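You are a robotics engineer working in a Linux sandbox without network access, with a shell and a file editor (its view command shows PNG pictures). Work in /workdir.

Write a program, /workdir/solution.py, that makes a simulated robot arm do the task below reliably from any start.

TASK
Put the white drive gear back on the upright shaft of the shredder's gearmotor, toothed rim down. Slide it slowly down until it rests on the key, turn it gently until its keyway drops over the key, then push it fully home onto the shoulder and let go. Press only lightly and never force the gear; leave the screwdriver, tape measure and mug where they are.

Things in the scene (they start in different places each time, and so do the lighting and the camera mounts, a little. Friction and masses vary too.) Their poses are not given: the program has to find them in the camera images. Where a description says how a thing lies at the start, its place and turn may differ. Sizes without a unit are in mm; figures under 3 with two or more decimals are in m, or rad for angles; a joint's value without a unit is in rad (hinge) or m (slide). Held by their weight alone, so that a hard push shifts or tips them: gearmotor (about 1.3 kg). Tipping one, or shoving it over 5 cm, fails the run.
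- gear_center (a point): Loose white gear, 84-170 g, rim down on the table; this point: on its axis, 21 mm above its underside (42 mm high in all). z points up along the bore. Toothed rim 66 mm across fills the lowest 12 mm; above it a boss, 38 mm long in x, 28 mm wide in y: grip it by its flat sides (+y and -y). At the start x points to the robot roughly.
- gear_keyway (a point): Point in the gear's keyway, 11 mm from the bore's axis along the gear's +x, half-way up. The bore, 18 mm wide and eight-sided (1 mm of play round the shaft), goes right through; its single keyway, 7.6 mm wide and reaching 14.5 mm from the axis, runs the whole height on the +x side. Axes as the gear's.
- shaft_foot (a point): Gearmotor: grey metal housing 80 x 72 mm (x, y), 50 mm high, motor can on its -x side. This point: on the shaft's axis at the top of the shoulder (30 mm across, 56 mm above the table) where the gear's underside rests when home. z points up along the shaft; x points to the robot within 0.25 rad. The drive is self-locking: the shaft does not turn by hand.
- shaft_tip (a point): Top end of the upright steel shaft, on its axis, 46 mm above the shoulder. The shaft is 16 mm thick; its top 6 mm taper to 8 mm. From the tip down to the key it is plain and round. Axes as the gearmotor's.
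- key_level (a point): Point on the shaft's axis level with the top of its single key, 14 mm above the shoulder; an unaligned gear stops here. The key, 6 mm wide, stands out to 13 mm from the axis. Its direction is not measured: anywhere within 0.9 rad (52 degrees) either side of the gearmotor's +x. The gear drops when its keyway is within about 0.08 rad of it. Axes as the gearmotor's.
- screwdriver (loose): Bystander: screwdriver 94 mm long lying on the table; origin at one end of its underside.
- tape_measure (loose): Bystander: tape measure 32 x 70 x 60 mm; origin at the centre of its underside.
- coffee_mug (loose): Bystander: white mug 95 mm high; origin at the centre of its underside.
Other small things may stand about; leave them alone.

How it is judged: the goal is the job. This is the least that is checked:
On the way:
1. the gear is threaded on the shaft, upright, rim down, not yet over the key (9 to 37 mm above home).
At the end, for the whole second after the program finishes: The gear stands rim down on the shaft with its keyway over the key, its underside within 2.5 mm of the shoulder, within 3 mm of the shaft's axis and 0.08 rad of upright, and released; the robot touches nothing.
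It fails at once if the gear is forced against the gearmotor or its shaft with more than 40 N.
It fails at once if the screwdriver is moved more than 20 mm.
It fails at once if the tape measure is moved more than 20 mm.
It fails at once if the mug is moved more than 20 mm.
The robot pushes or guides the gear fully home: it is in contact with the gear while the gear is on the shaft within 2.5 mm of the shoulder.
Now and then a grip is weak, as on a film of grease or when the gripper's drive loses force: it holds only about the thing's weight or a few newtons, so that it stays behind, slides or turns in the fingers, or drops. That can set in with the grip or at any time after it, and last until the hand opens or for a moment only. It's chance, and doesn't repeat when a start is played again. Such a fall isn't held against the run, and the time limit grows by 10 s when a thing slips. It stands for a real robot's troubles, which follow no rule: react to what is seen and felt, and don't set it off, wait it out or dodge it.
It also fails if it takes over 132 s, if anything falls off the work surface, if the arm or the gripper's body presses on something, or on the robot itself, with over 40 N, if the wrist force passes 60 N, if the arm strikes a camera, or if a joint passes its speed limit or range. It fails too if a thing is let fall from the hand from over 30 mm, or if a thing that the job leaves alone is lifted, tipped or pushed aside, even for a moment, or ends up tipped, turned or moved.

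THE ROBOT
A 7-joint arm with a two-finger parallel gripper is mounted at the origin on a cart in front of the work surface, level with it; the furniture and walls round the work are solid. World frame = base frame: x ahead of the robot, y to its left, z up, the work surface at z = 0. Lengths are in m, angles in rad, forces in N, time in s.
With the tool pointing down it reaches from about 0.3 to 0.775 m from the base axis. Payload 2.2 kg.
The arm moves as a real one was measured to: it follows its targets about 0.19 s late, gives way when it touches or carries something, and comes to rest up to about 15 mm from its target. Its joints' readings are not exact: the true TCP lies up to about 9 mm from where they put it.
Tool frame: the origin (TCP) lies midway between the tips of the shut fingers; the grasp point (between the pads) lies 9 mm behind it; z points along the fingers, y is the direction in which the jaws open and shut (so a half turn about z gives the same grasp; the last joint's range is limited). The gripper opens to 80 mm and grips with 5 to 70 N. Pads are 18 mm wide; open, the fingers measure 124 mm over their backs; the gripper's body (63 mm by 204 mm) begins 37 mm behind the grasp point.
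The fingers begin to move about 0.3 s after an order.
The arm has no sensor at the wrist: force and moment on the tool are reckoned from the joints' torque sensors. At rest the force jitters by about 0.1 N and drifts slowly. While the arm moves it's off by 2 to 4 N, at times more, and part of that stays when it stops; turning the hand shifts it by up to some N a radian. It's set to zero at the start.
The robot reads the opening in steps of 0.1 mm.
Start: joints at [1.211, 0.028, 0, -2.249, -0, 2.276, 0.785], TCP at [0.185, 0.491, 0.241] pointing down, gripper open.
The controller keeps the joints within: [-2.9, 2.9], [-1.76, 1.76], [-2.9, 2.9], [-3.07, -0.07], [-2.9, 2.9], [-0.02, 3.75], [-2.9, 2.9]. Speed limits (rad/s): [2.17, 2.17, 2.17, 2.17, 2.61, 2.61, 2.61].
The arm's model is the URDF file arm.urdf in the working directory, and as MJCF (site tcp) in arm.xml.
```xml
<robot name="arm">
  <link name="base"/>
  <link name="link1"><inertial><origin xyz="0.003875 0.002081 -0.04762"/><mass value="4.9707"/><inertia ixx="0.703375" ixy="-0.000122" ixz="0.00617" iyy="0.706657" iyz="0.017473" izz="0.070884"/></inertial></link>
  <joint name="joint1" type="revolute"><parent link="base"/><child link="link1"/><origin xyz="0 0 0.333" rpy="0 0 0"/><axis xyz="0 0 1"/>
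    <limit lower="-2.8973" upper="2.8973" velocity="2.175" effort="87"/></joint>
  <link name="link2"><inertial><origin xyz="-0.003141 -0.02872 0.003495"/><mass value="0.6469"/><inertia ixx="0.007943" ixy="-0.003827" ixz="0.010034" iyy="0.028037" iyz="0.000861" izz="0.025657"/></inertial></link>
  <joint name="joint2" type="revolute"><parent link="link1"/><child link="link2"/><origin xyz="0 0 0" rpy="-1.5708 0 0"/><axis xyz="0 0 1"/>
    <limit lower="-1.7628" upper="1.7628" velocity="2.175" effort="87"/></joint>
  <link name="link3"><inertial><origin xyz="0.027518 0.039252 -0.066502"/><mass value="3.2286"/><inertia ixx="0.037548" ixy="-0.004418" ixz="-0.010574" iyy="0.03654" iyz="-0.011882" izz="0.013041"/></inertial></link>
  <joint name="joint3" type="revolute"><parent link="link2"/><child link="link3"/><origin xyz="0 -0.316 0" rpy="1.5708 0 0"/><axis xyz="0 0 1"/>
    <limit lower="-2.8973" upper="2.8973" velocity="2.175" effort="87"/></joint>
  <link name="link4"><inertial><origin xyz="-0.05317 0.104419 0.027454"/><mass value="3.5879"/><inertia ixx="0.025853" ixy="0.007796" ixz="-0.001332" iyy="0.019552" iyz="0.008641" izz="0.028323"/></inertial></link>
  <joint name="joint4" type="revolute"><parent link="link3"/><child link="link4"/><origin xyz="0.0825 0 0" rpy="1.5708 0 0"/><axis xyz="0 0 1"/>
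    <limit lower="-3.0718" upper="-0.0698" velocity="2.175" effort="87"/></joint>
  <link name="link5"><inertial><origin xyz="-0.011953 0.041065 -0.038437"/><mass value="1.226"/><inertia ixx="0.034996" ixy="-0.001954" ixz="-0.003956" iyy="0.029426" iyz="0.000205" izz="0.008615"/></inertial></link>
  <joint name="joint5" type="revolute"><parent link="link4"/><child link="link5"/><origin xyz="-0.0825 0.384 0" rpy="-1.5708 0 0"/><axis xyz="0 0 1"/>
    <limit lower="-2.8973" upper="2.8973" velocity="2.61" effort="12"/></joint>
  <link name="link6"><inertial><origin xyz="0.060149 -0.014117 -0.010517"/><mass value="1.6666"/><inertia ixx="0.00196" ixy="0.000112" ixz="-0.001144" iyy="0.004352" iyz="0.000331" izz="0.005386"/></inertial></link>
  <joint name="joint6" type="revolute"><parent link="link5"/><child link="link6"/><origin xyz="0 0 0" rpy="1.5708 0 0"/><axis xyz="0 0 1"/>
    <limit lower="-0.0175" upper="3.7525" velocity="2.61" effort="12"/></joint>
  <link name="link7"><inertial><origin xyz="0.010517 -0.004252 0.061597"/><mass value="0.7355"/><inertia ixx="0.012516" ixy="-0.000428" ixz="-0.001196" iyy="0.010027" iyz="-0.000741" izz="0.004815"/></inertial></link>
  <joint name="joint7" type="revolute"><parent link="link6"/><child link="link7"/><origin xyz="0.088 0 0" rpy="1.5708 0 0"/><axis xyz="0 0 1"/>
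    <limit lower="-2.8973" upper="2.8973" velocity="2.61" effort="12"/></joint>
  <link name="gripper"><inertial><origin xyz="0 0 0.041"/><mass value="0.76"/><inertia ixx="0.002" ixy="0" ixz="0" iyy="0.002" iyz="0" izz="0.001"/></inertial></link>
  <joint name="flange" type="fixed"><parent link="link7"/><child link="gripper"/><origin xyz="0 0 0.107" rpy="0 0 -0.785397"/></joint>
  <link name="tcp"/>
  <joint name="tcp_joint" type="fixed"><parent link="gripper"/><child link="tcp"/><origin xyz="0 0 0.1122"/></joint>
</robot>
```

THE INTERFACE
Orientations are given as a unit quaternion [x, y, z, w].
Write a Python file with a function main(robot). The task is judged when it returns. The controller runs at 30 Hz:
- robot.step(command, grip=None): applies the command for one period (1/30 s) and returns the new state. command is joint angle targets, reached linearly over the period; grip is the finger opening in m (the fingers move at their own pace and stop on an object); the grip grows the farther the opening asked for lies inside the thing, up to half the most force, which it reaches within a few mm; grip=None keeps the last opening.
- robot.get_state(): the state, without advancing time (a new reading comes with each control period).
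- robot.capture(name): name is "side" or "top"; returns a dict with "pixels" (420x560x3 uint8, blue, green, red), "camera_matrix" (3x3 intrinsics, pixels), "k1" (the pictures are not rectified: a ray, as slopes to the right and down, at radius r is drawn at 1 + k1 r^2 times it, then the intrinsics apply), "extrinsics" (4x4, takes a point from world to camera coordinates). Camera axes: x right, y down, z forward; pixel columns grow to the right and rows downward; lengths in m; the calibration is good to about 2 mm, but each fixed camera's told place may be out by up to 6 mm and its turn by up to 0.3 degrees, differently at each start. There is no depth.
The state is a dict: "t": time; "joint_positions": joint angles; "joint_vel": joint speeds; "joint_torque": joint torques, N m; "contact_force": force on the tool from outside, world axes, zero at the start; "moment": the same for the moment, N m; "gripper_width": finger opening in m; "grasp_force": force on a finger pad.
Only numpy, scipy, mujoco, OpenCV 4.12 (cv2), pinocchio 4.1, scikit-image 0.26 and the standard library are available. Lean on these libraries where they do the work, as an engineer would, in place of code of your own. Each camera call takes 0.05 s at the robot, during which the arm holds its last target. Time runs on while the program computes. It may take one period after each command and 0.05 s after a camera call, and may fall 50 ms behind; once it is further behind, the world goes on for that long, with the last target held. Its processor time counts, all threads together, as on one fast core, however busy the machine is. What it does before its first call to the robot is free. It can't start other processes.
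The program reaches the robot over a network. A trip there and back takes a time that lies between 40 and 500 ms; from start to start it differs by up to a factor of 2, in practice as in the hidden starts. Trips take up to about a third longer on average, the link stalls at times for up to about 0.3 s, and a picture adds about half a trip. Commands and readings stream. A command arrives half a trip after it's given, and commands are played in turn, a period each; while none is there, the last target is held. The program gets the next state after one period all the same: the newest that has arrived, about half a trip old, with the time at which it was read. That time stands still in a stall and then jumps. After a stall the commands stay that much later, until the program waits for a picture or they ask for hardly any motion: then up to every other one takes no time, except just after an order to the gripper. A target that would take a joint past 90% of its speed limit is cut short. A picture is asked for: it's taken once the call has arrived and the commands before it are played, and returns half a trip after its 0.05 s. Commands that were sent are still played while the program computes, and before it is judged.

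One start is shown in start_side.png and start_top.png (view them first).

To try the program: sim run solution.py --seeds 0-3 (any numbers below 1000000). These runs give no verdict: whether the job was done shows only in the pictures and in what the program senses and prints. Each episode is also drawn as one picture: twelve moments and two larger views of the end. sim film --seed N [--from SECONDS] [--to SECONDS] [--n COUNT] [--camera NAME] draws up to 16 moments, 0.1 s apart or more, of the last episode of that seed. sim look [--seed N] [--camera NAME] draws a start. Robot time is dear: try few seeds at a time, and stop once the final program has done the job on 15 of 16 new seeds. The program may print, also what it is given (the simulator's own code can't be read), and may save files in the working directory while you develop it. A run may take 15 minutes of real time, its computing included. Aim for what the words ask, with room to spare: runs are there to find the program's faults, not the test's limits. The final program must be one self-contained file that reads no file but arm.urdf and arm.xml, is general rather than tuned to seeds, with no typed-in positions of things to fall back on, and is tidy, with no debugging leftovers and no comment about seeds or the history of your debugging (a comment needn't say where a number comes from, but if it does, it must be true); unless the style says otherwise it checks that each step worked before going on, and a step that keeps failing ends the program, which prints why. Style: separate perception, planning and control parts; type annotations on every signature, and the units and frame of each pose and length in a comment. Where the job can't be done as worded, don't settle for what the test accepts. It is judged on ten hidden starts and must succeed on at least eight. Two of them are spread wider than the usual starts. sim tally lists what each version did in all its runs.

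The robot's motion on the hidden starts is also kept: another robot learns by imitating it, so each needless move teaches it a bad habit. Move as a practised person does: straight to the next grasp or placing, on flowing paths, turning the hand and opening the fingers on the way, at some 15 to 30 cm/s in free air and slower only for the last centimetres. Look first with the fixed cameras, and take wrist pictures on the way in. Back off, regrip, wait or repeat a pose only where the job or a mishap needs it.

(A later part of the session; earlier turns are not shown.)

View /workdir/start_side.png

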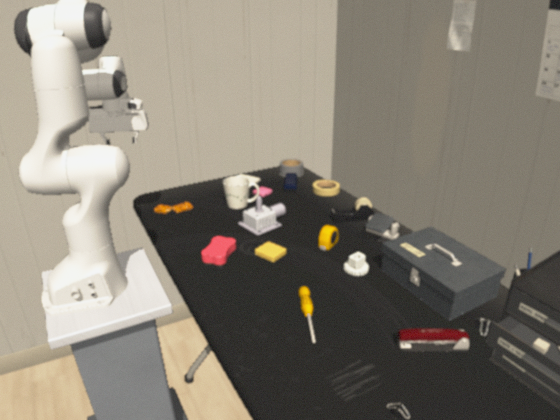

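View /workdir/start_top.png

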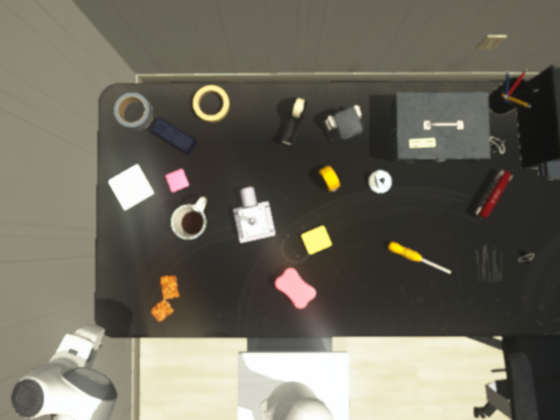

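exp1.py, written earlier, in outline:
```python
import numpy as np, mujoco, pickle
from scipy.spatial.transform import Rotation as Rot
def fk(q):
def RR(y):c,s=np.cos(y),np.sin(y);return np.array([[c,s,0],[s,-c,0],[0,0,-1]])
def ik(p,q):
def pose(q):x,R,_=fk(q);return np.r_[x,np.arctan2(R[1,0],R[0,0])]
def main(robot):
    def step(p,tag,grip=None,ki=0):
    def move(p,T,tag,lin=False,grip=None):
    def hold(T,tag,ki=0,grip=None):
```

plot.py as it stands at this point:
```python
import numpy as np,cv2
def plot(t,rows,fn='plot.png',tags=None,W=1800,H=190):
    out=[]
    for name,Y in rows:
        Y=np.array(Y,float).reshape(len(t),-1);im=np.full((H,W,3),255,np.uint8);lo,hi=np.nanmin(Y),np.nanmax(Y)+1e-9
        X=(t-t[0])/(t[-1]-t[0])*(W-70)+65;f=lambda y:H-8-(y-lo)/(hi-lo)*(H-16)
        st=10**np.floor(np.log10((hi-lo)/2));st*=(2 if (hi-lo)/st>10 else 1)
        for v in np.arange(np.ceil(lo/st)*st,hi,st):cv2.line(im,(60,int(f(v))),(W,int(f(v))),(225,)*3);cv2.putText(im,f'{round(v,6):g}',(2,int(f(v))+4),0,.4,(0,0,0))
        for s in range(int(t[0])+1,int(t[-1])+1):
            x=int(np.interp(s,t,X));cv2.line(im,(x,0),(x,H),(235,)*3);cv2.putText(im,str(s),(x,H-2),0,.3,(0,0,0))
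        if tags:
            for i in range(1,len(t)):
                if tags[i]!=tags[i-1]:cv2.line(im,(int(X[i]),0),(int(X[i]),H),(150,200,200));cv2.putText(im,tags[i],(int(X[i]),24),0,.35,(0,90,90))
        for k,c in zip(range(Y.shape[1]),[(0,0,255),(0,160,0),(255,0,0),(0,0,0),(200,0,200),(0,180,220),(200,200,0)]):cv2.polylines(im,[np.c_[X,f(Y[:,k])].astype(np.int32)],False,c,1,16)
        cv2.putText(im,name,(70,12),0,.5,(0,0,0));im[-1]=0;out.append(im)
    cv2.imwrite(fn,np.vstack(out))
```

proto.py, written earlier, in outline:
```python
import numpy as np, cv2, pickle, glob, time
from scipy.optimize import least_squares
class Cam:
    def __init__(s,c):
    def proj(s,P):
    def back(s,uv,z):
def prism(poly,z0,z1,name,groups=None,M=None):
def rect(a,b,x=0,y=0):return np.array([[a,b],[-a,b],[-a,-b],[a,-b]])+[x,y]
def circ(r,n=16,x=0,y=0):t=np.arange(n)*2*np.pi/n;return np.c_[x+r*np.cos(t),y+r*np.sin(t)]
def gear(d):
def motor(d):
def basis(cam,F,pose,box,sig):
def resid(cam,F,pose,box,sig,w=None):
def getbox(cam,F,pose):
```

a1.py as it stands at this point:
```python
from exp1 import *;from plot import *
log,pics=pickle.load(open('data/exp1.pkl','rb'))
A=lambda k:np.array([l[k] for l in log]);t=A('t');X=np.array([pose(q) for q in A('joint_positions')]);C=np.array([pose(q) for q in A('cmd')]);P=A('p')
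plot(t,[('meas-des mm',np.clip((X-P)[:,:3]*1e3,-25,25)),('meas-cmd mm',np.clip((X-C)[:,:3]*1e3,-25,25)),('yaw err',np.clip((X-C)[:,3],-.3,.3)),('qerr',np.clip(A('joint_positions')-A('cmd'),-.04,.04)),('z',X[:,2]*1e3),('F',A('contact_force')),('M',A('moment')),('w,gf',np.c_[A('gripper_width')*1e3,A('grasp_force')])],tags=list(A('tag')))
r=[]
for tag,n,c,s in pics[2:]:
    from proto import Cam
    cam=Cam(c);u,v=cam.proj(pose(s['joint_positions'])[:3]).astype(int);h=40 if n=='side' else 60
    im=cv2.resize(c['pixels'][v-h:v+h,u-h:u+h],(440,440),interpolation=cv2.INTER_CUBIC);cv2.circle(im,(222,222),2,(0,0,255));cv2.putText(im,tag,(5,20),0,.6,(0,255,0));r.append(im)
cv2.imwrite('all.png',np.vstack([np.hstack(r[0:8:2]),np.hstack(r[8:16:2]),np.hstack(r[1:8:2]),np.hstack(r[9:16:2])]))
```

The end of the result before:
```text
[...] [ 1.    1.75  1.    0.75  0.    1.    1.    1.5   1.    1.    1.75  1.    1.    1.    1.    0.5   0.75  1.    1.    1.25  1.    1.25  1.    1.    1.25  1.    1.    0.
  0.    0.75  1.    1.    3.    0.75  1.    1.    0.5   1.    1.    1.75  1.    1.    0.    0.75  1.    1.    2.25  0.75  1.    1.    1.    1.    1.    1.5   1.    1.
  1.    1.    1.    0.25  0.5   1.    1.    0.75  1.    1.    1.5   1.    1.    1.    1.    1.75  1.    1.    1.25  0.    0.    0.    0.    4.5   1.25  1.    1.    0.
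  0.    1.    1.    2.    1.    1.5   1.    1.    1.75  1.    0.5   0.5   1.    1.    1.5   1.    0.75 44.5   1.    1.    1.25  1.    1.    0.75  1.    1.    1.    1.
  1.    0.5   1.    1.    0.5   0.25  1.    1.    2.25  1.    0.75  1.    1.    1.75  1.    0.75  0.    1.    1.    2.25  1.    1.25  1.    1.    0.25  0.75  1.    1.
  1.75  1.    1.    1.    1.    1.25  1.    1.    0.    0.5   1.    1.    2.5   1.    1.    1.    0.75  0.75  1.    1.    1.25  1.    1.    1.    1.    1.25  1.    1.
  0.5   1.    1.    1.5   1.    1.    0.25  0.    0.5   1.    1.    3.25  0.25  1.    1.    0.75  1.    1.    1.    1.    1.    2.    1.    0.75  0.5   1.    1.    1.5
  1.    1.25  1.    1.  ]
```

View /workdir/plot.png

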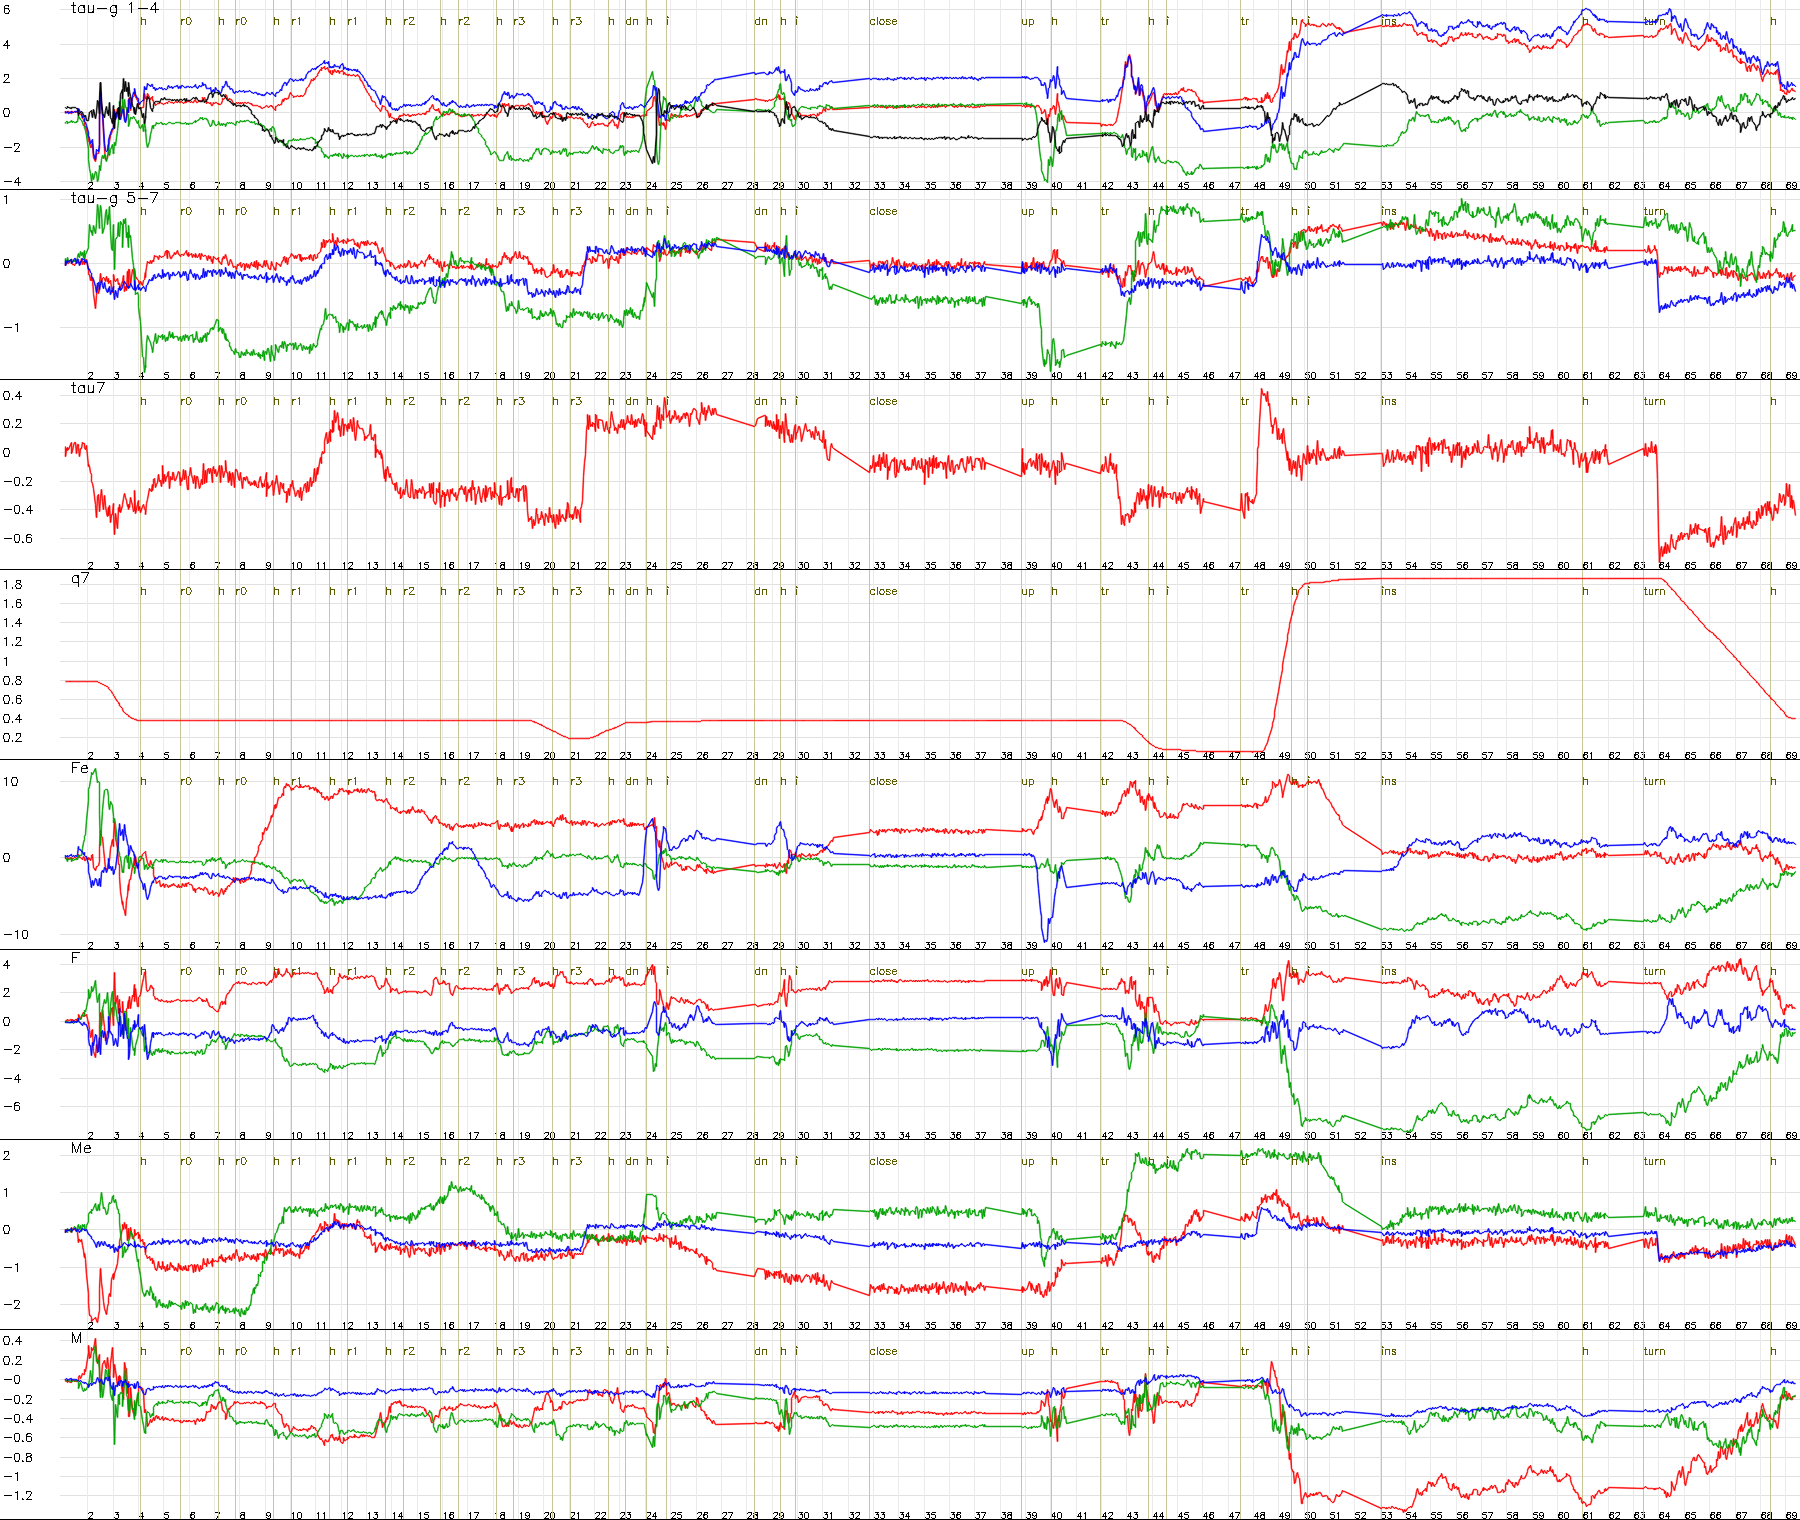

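```bash
cd /workdir; cat > a3.py <<'E'
from exp1 import *;from plot import *
from scipy.optimize import least_squares
np.set_printoptions(precision=3,suppress=True,linewidth=170)
log,pics=pickle.load(open('data/exp1.pkl','rb'))
A=lambda k:np.array([l[k] for l in log]);t=A('t');Q=A('joint_positions');V=A('joint_vel');C=A('cmd');T=A('joint_torque');W=np.c_[A('contact_force'),A('moment')]
G=[]
for q in Q:
    d.qpos[:]=q;d.qvel[:]=0;mujoco.mj_forward(m,d);G.append(d.qfrc_bias.copy())
E=T-np.array(G);Js=np.array([fk(q)[2] for q in Q]);N=len(t)
# command clock: segments between pictures
seg=np.cumsum(np.r_[0,np.diff(t)>.6]);tc=np.zeros(N)
for s in set(seg):
    i=np.where(seg==s)[0];tc[i]=np.arange(len(i))/30;tc[i]+=np.percentile(t[i]-tc[i],80)
slow=(np.abs(V).max(1)<.06)
for dl in(.4,.5,.6,.7):
  Cd=np.array([np.interp(t-dl,tc,C[:,j]) for j in range(7)]).T
  e=Cd-Q
  def f(p):
    Kq=p[:7];Kx=np.repeat(p[7:9],3);h=p[9];b=p[10:17];W2=W.copy();W2[:,3:]+=np.cross([0,0,h],W[:,:3]);h2=p[17]
    J=Js.copy();J[:,:3]+=np.cross(J[:,3:].transpose(0,2,1),[0,0,h2]).transpose(0,2,1)
    tau=Kq*e+np.einsum('nij,ni->nj',J,Kx*np.einsum('nij,nj->ni',J,e))-np.einsum('nij,ni->nj',Js,W2)+b
    return (tau-E)[slow].ravel()
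  r=least_squares(f,np.r_[40,30,50,25,35,25,10,400,15,.1,np.zeros(7),0.],loss='soft_l1',f_scale=.1)
  print(dl,r.cost,r.x,r.fun.reshape(-1,7).std(0))
  if dl==.6:R=r.fun.reshape(-1,7);p=r.x
W2=W.copy();W2[:,3:]+=np.cross([0,0,p[9]],W[:,:3]);Fr=E+np.einsum('nij,ni->nj',Js,W2)
plot(t,[(f'fric{j+1}, v*20',np.c_[Fr[:,j],np.clip(V[:,j]*20,-1,1)]) for j in range(7)],tags=list(A('tag')))
E
python a3.py
```

View /workdir/plot.png

```text
0.4 62.47441365833059 [ 46.242  35.848  45.004  24.365  55.536  25.969  12.295 253.813   9.104   0.076   0.022  -0.472  -0.009   0.235  -0.049   0.079   0.035   0.081] [0.205 0.499 0.167 0.264 0.065 0.087 0.105]
0.5 30.927299646289374 [ 42.646  32.586  47.846  23.886  51.245  25.939  10.884 326.233  12.404   0.086   0.002  -0.259  -0.017   0.056  -0.046   0.02    0.031   0.097] [0.096 0.234 0.087 0.157 0.049 0.061 0.06 ]
0.6 23.082110356623467 [ 40.044  30.203  49.847  23.34   41.093  25.564   9.706 380.126  14.728   0.096  -0.006  -0.07   -0.015  -0.098  -0.042  -0.029   0.029   0.104] [0.101 0.205 0.079 0.115 0.047 0.065 0.063]
0.7 34.233720116420926 [ 39.18   31.76   51.021  24.11   18.463  26.649  10.527 395.913  14.273   0.103  -0.01    0.035  -0.011  -0.152  -0.038  -0.038   0.029   0.111] [0.172 0.338 0.129 0.184 0.05  0.074 0.073]
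```

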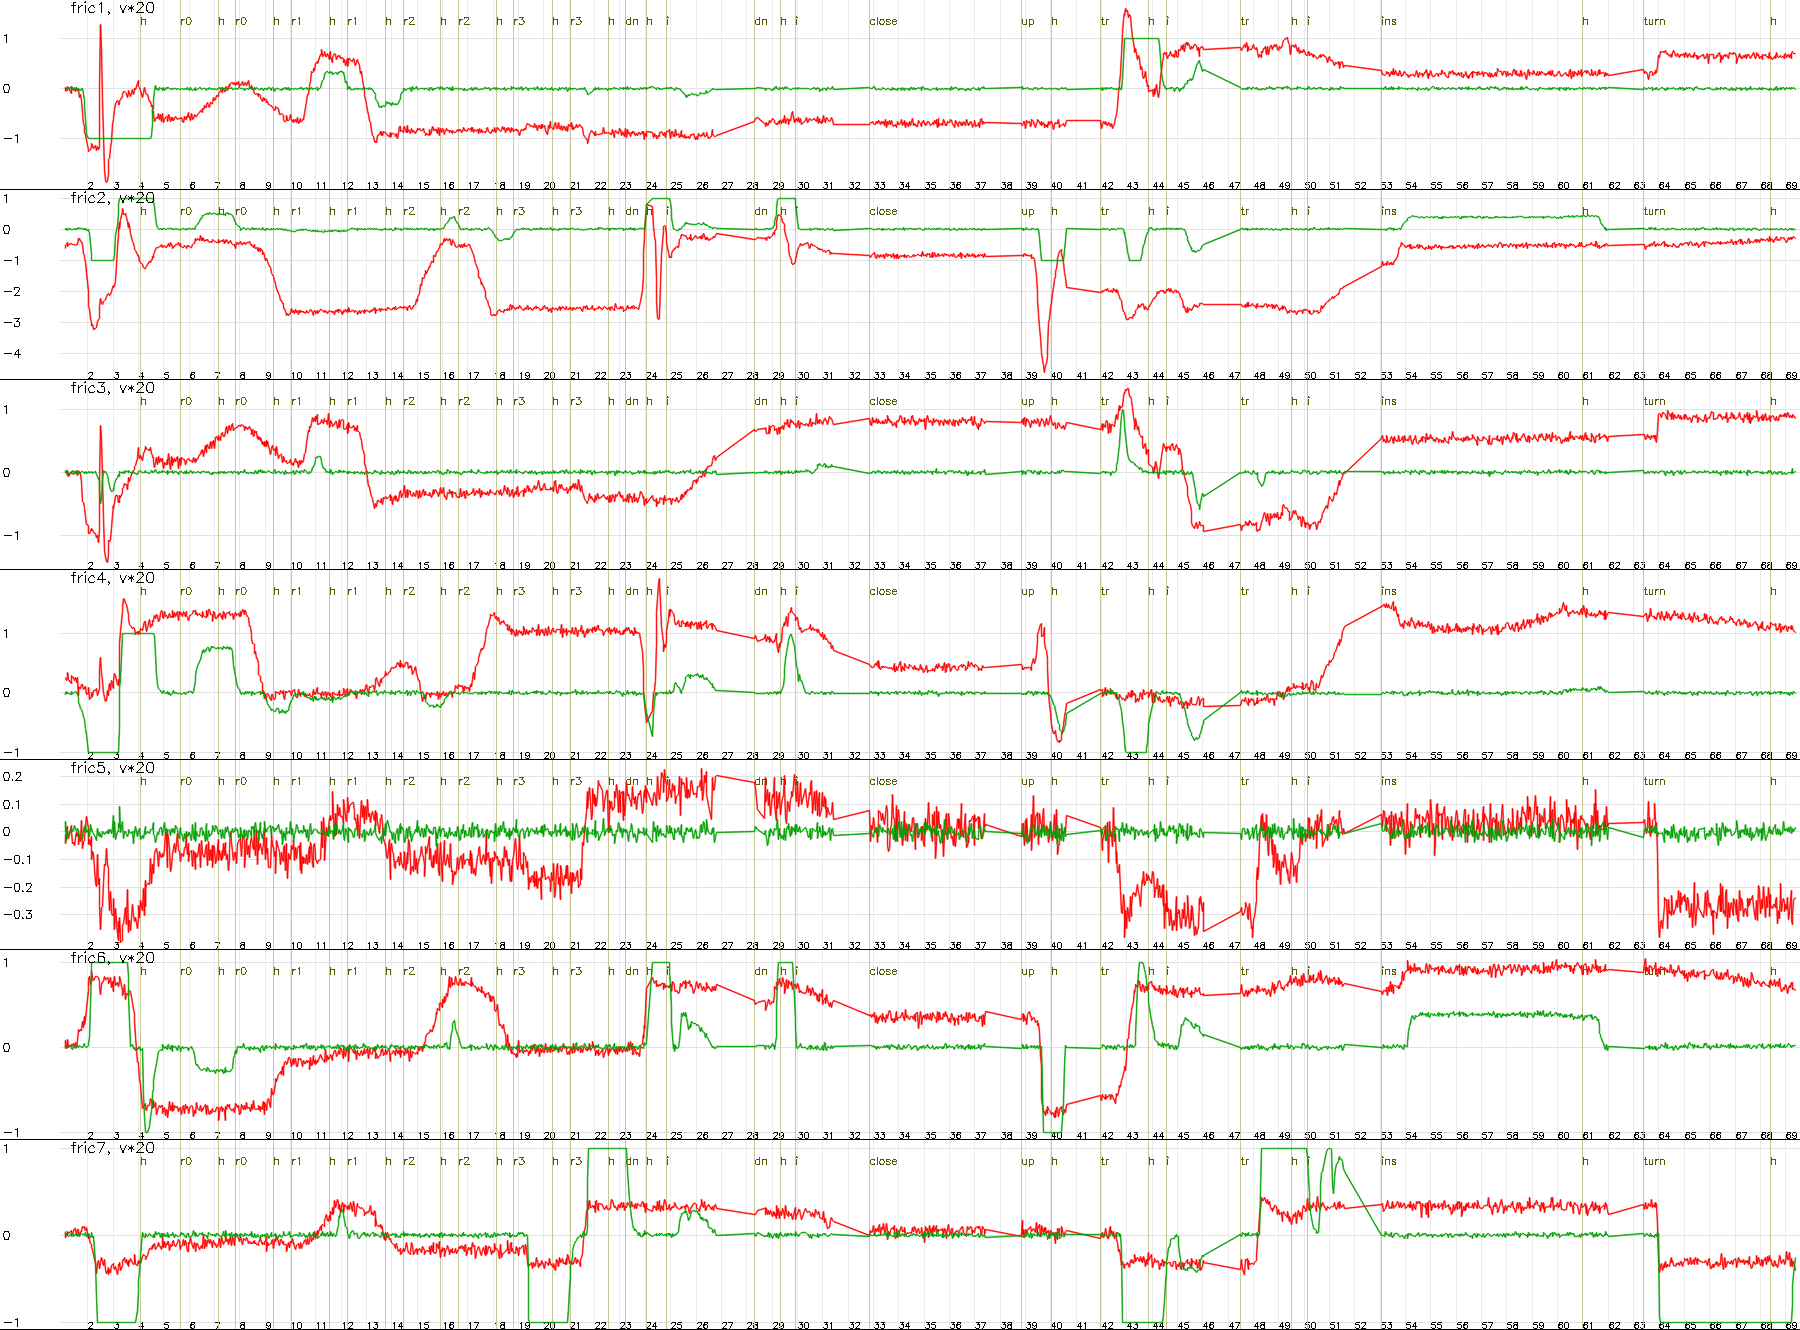

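```bash
cd /workdir; cat > cov.py <<'E'
from exp1 import *;from proto import Cam
import glob,copy
np.set_printoptions(precision=2,suppress=True,linewidth=170)
dd=pickle.load(open(sorted(glob.glob('data/g*.pkl'))[0],'rb'));top,side=Cam(dd[0][1]),Cam(dd[1][1])
q0=np.array([0,.3,0,-2.2,0,2.5,.785])
def IK(p):return ik(p,ik(p,ik(p,q0)))
def cp(c,e,P):return c.proj(c.c+Rot.from_rotvec(e[3:]).apply(P-c.c-e[:3]))
for G,M in[((.57,-.2,.024,.1),(.54,.15)),((.46,-.12,.024,-.2),(.64,.09))]:
 for yaw in(.9,-.9,0):
  G=np.array(G);qg=IK(G);qp=IK(G+[0,0,.06,0]);qh=IK(np.r_[M,.135,yaw])
  def tp(x,q,v):p,R,_=fk(q+x[12:19]);return p+R@v
  def h(x):
    g=np.r_[G[:2]+x[19:21],0];mo=np.r_[M+x[21:23],.03];v=np.array([x[23],0,.024+x[24]]);cap=np.array([0,0,-.27])
    o={'init':(np.r_[cp(top,x[:6],g),cp(top,x[:6],mo),cp(side,x[6:12],g),cp(side,x[6:12],mo)],[.15,.15,.25,.25,.25,.3,.25,.3]),
     'con':(np.r_[tp(x,qg,v)[2],(tp(x,qg,v)-g)@fk(qg)[1][:,0]],[.0003,.0006]),
     'sg':(cp(side,x[6:12],tp(x,qg,v)),[.25,.3]),'sh':(cp(side,x[6:12],tp(x,qh,v)),[.25,.3]),
     'cp':(cp(top,x[:6],tp(x,qp,cap)),[.2,.2]),'ch':(cp(top,x[:6],tp(x,qh,cap)),[.2,.2]),'fg':(cp(side,x[6:12],tp(x,qg,v*0)),[.3,.5]),'fp':(cp(side,x[6:12],tp(x,qp,v*0)),[.3,.4])}
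    return o,np.r_[(tp(x,qh,v)-mo)[:2],x[23],x[24]]
  sg=np.r_[[.003]*3,[.0025]*3,[.003]*3,[.0025]*3,[.0035]*7,[.1]*6]
  o0,y0=h(np.zeros(25));P=[h(1e-5*e) for e in np.eye(25)];Y=np.array([(p[1]-y0)/1e-5 for p in P]).T
  for use in(['sh'],[],['sg','sh'],['sg','fg','sh'],['sh','ch'],['cp','ch'],['cp','sh'],['cp','fp','sh'],['cp','sh','ch'],['cp','sg','fg','sh','ch']):
    H=np.vstack([np.array([(p[0][k][0]-o0[k][0])/1e-5/o0[k][1] for p in P]).T for k in['init','con']+use])
    C=np.linalg.inv(H.T@H+np.diag(sg**-2.));c=Y@C@Y.T
    print(yaw,use,np.sqrt(np.linalg.eigvalsh(c[:2,:2]))*1e3,np.sqrt(np.diag(c)[2:])*1e3)
E
python cov.py
```

```text
0.9 ['sh'] [1.05 1.81] [4.11 2.41]
0.9 [] [1.71 4.72] [4.34 2.48]
0.9 ['sg', 'sh'] [1.05 1.79] [2.86 2.41]
0.9 ['sg', 'fg', 'sh'] [1.   1.59] [1.22 1.36]
0.9 ['sh', 'ch'] [0.91 1.71] [2.11 2.13]
0.9 ['cp', 'ch'] [1.1  1.58] [1.78 1.94]
0.9 ['cp', 'sh'] [1.01 1.52] [1.9 2.4]
0.9 ['cp', 'fp', 'sh'] [0.98 1.46] [1.12 1.14]
0.9 ['cp', 'sh', 'ch'] [0.86 1.29] [1.65 1.85]
0.9 ['cp', 'sg', 'fg', 'sh', 'ch'] [0.8  1.16] [0.97 1.14]
-0.9 ['sh'] [1.07 2.44] [2.88 2.42]
-0.9 [] [2.35 6.76] [4.34 2.48]
-0.9 ['sg', 'sh'] [1.01 2.39] [2.32 1.99]
-0.9 ['sg', 'fg', 'sh'] [1.   1.82] [1.1  1.37]
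-0.9 ['sh', 'ch'] [0.93 1.76] [1.98 2.39]
-0.9 ['cp', 'ch'] [1.12 2.19] [1.78 1.94]
-0.9 ['cp', 'sh'] [1.02 2.03] [1.5  2.07]
-0.9 ['cp', 'fp', 'sh'] [1.   1.66] [0.96 1.15]
-0.9 ['cp', 'sh', 'ch'] [0.85 1.65] [1.48 1.86]
-0.9 ['cp', 'sg', 'fg', 'sh', 'ch'] [0.81 1.31] [0.87 1.14]
0 ['sh'] [1.05 1.77] [3.87 2.46]
0 [] [1.72 4.92] [4.34 2.48]
0 ['sg', 'sh'] [1.03 1.66] [3.37 2.03]
0 ['sg', 'fg', 'sh'] [1.   1.57] [1.18 1.38]
0 ['sh', 'ch'] [0.97 1.25] [2.12 2.44]
0 ['cp', 'ch'] [1.12 1.38] [1.78 1.94]
0 ['cp', 'sh'] [1.03 1.53] [1.71 2.17]
0 ['cp', 'fp', 'sh'] [1.   1.43] [1.   1.15]
0 ['cp', 'sh', 'ch'] [0.89 1.11] [1.63 1.91]
0 ['cp', 'sg', 'fg', 'sh', 'ch'] [0.84 1.08] [0.9  1.14]
0.9 ['sh'] [1.01 2.24] [2.79 1.83]
0.9 [] [1.82 5.92] [4.1  1.97]
0.9 ['sg', 'sh'] [0.99 1.95] [2.26 1.81]
0.9 ['sg', 'fg', 'sh'] [0.97 1.76] [0.99 1.2 ]
0.9 ['sh', 'ch'] [0.84 1.84] [2.06 1.77]
0.9 ['cp', 'ch'] [1.01 1.99] [2.03 1.74]
0.9 ['cp', 'sh'] [0.95 1.58] [1.99 1.81]
0.9 ['cp', 'fp', 'sh'] [0.95 1.44] [1.09 1.03]
0.9 ['cp', 'sh', 'ch'] [0.82 1.54] [1.74 1.59]
0.9 ['cp', 'sg', 'fg', 'sh', 'ch'] [0.79 1.28] [0.9  1.02]
-0.9 ['sh'] [0.99 2.37] [3.19 1.77]
-0.9 [] [1.71 6.  ] [4.1  1.97]
-0.9 ['sg', 'sh'] [0.98 2.23] [2.66 1.46]
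-0.9 ['sg', 'fg', 'sh'] [0.96 1.86] [0.98 1.2 ]
-0.9 ['sh', 'ch'] [0.86 1.5 ] [1.78 1.55]
-0.9 ['cp', 'ch'] [1.   2.19] [2.03 1.74]
-0.9 ['cp', 'sh'] [0.95 1.64] [1.57 1.4 ]
-0.9 ['cp', 'fp', 'sh'] [0.95 1.41] [0.99 1.  ]
-0.9 ['cp', 'sh', 'ch'] [0.81 1.49] [1.54 1.37]
-0.9 ['cp', 'sg', 'fg', 'sh', 'ch'] [0.8  1.27] [0.85 0.98]
0 ['sh'] [0.98 2.37] [4.04 1.9 ]
0 [] [1.56 4.98] [4.1  1.97]
0 ['sg', 'sh'] [0.98 1.85] [3.93 1.68]
0 ['sg', 'fg', 'sh'] [0.96 1.73] [1.02 1.2 ]
0 ['sh', 'ch'] [0.92 1.41] [2.12 1.76]
0 ['cp', 'ch'] [1.19 1.36] [2.03 1.74]
0 ['cp', 'sh'] [0.98 1.35] [1.93 1.63]
0 ['cp', 'fp', 'sh'] [0.96 1.33] [1.03 1.01]
0 ['cp', 'sh', 'ch'] [0.87 1.24] [1.84 1.56]
0 ['cp', 'sg', 'fg', 'sh', 'ch'] [0.82 1.17] [0.89 1.  ]
```

```bash
cd /workdir; cat > a4.py <<'E'
from exp1 import *;from proto import Cam
from scipy.ndimage import map_coordinates
from scipy.optimize import least_squares
import cv2
np.set_printoptions(precision=2,suppress=True,linewidth=170)
log,pics=pickle.load(open('data/exp1.pkl','rb'))
ims=[];D=[]
for tag,n,c,s in pics:
    cam=Cam(c);p,R,_=fk(s['joint_positions'])
    if n=='side':
        if tag in('start','up','hover0.95'):
            u,v=cam.proj(p-.27*R[:,2]).astype(int);im=cv2.resize(c['pixels'][v-40:v+40,u-40:u+40],(400,400),interpolation=cv2.INTER_CUBIC)
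            for h in(.25,.26,.27,.28,.29,.3):cv2.circle(im,tuple(((cam.proj(p-h*R[:,2])-[u-40,v-40]+.5)*5).astype(int)),2,(0,0,255))
            ims.append(im)
        continue
    uv=cam.proj(p-.28*R[:,2]);u0=uv.copy();a=np.arange(48)*np.pi/24;dr=np.c_[np.cos(a),np.sin(a)];r=np.arange(6,17,.1)
    for it in range(3):
        P=uv+dr[:,None]*r[:,None];I=map_coordinates(cam.g,[P[...,1],P[...,0]],order=3,mode='nearest');g=np.gradient(I,axis=1);k=g.argmax(1)
        E=P[np.arange(48),k];f=least_squares(lambda x:np.linalg.norm(E-x[:2],axis=1)-x[2],np.r_[uv,10],loss='cauchy',f_scale=.3);uv=f.x[:2]
    dist=(cam.R@(p-.28*R[:,2])+cam.t)[2]
    print(tag,p*1e3,uv-u0,(cam.back(uv,p[2]+.28)-(p-.28*R[:,2]))*1e3,f.x[2]*dist/487*1e3,np.median(abs(f.fun)))
    if tag in('start','up','hover0.95'):
        u,v=u0.astype(int);im=cv2.getRectSubPix(c['pixels'],(40,40),(u-.5,v-.5));im=cv2.resize(im,(400,400),interpolation=cv2.INTER_CUBIC)
        for e in E:cv2.circle(im,tuple(((e-[u-20,v-20]+.5)*10).astype(int)),2,(0,0,255))
        ims.append(im)
cv2.imwrite('all.png',np.vstack([np.hstack(ims[::2]),np.hstack(ims[1::2])]))
for r in(.4,.55,.68):
  q=np.array([0,.3,0,-2.2,0,2.5,.785])
  for _ in range(3):q=ik([r,0,.09,0],q)
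  p,R,J=fk(q);Jf=J.copy();Jf[:3]+=np.cross(J[3:].T,-.1122*R[:,2]).T
  K=np.diag([40,30,50,25,35,25,10])+Jf.T@np.diag([400]*3+[15]*3)@Jf;print(q);print(np.linalg.inv(J@np.linalg.inv(K)@J.T))
E
python a4.py
```

View /workdir/all.png

```text
start [184.63 490.82 239.33] [-3.51  2.2 ] [-3.97  6.28  0.  ] 26.488196615439172 1.2019591484163872
pre [576.73 -91.51  65.01] [ 0.82 -1.7 ] [ 3.72 -1.81  0.01] 32.95324143628475 0.13929252179578278
at [576.59 -87.97  22.35] [ 0.74 -1.48] [ 3.37 -1.68  0.  ] 32.973430492727644 0.132820933715462
held [576.59 -87.97  22.35] [ 0.72 -1.46] [ 3.31 -1.65  0.  ] 32.967412776445855 0.12216279243649542
up [583.06 -89.05 145.41] [ 0.92 -2.09] [ 4.22 -1.86  0.05] 33.06939841429113 0.13126491197999357
hover0.95 [538.3  119.56 139.97] [-0.19 -2.47] [5.   0.42 0.  ] 32.996436266129884 0.07899838409409732
hover-0.85 [538.66 118.43 140.06] [-0.21 -2.5 ] [5.05 0.46 0.  ] 33.11339903223181 0.12763293724451152
ins [538.06 118.06  71.03] [-0.13 -2.13] [4.61 0.31 0.  ] 32.95900866213628 0.1304515149553227
turned [538.74 118.26  71.33] [-0.09 -2.08] [4.49 0.23 0.  ] 32.908441922742355 0.059034995465678364
[-0.    0.07  0.   -2.73 -0.    2.8   0.79]
[[ 807.74    0.   -148.47    0.01  147.5     0.  ]
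 [   0.    605.96   -0.   -135.77   -0.    -26.55]
 [-148.47   -0.    985.29    0.02   97.08    0.  ]
 [   0.01 -135.77    0.02  390.43    0.01   26.71]
 [ 147.5    -0.     97.08    0.01   88.72    0.  ]
 [   0.    -26.55    0.     26.71    0.     24.98]]
[-0.    0.38  0.   -2.22 -0.    2.6   0.79]
[[ 930.32    0.    -82.41    0.    192.26    0.  ]
 [   0.    526.25   -0.   -117.84   -0.    -21.12]
 [ -82.41   -0.    664.76    0.     57.37    0.  ]
 [   0.   -117.84    0.    161.12    0.     15.67]
 [ 192.26   -0.     57.37    0.     95.39    0.  ]
 [   0.    -21.12    0.     15.67    0.     24.78]]
[ 0.    0.69  0.   -1.68 -0.    2.36  0.79]
[[1351.98    0.    -83.84    0.    301.13    0.  ]
 [   0.    491.07   -0.    -91.37   -0.    -16.81]
 [ -83.84   -0.    562.14    0.     35.91    0.  ]
 [   0.    -91.37    0.     89.37    0.      9.93]
 [ 301.13   -0.     35.91    0.    119.93    0.  ]
 [   0.    -16.81    0.      9.93    0.     24.74]]
```

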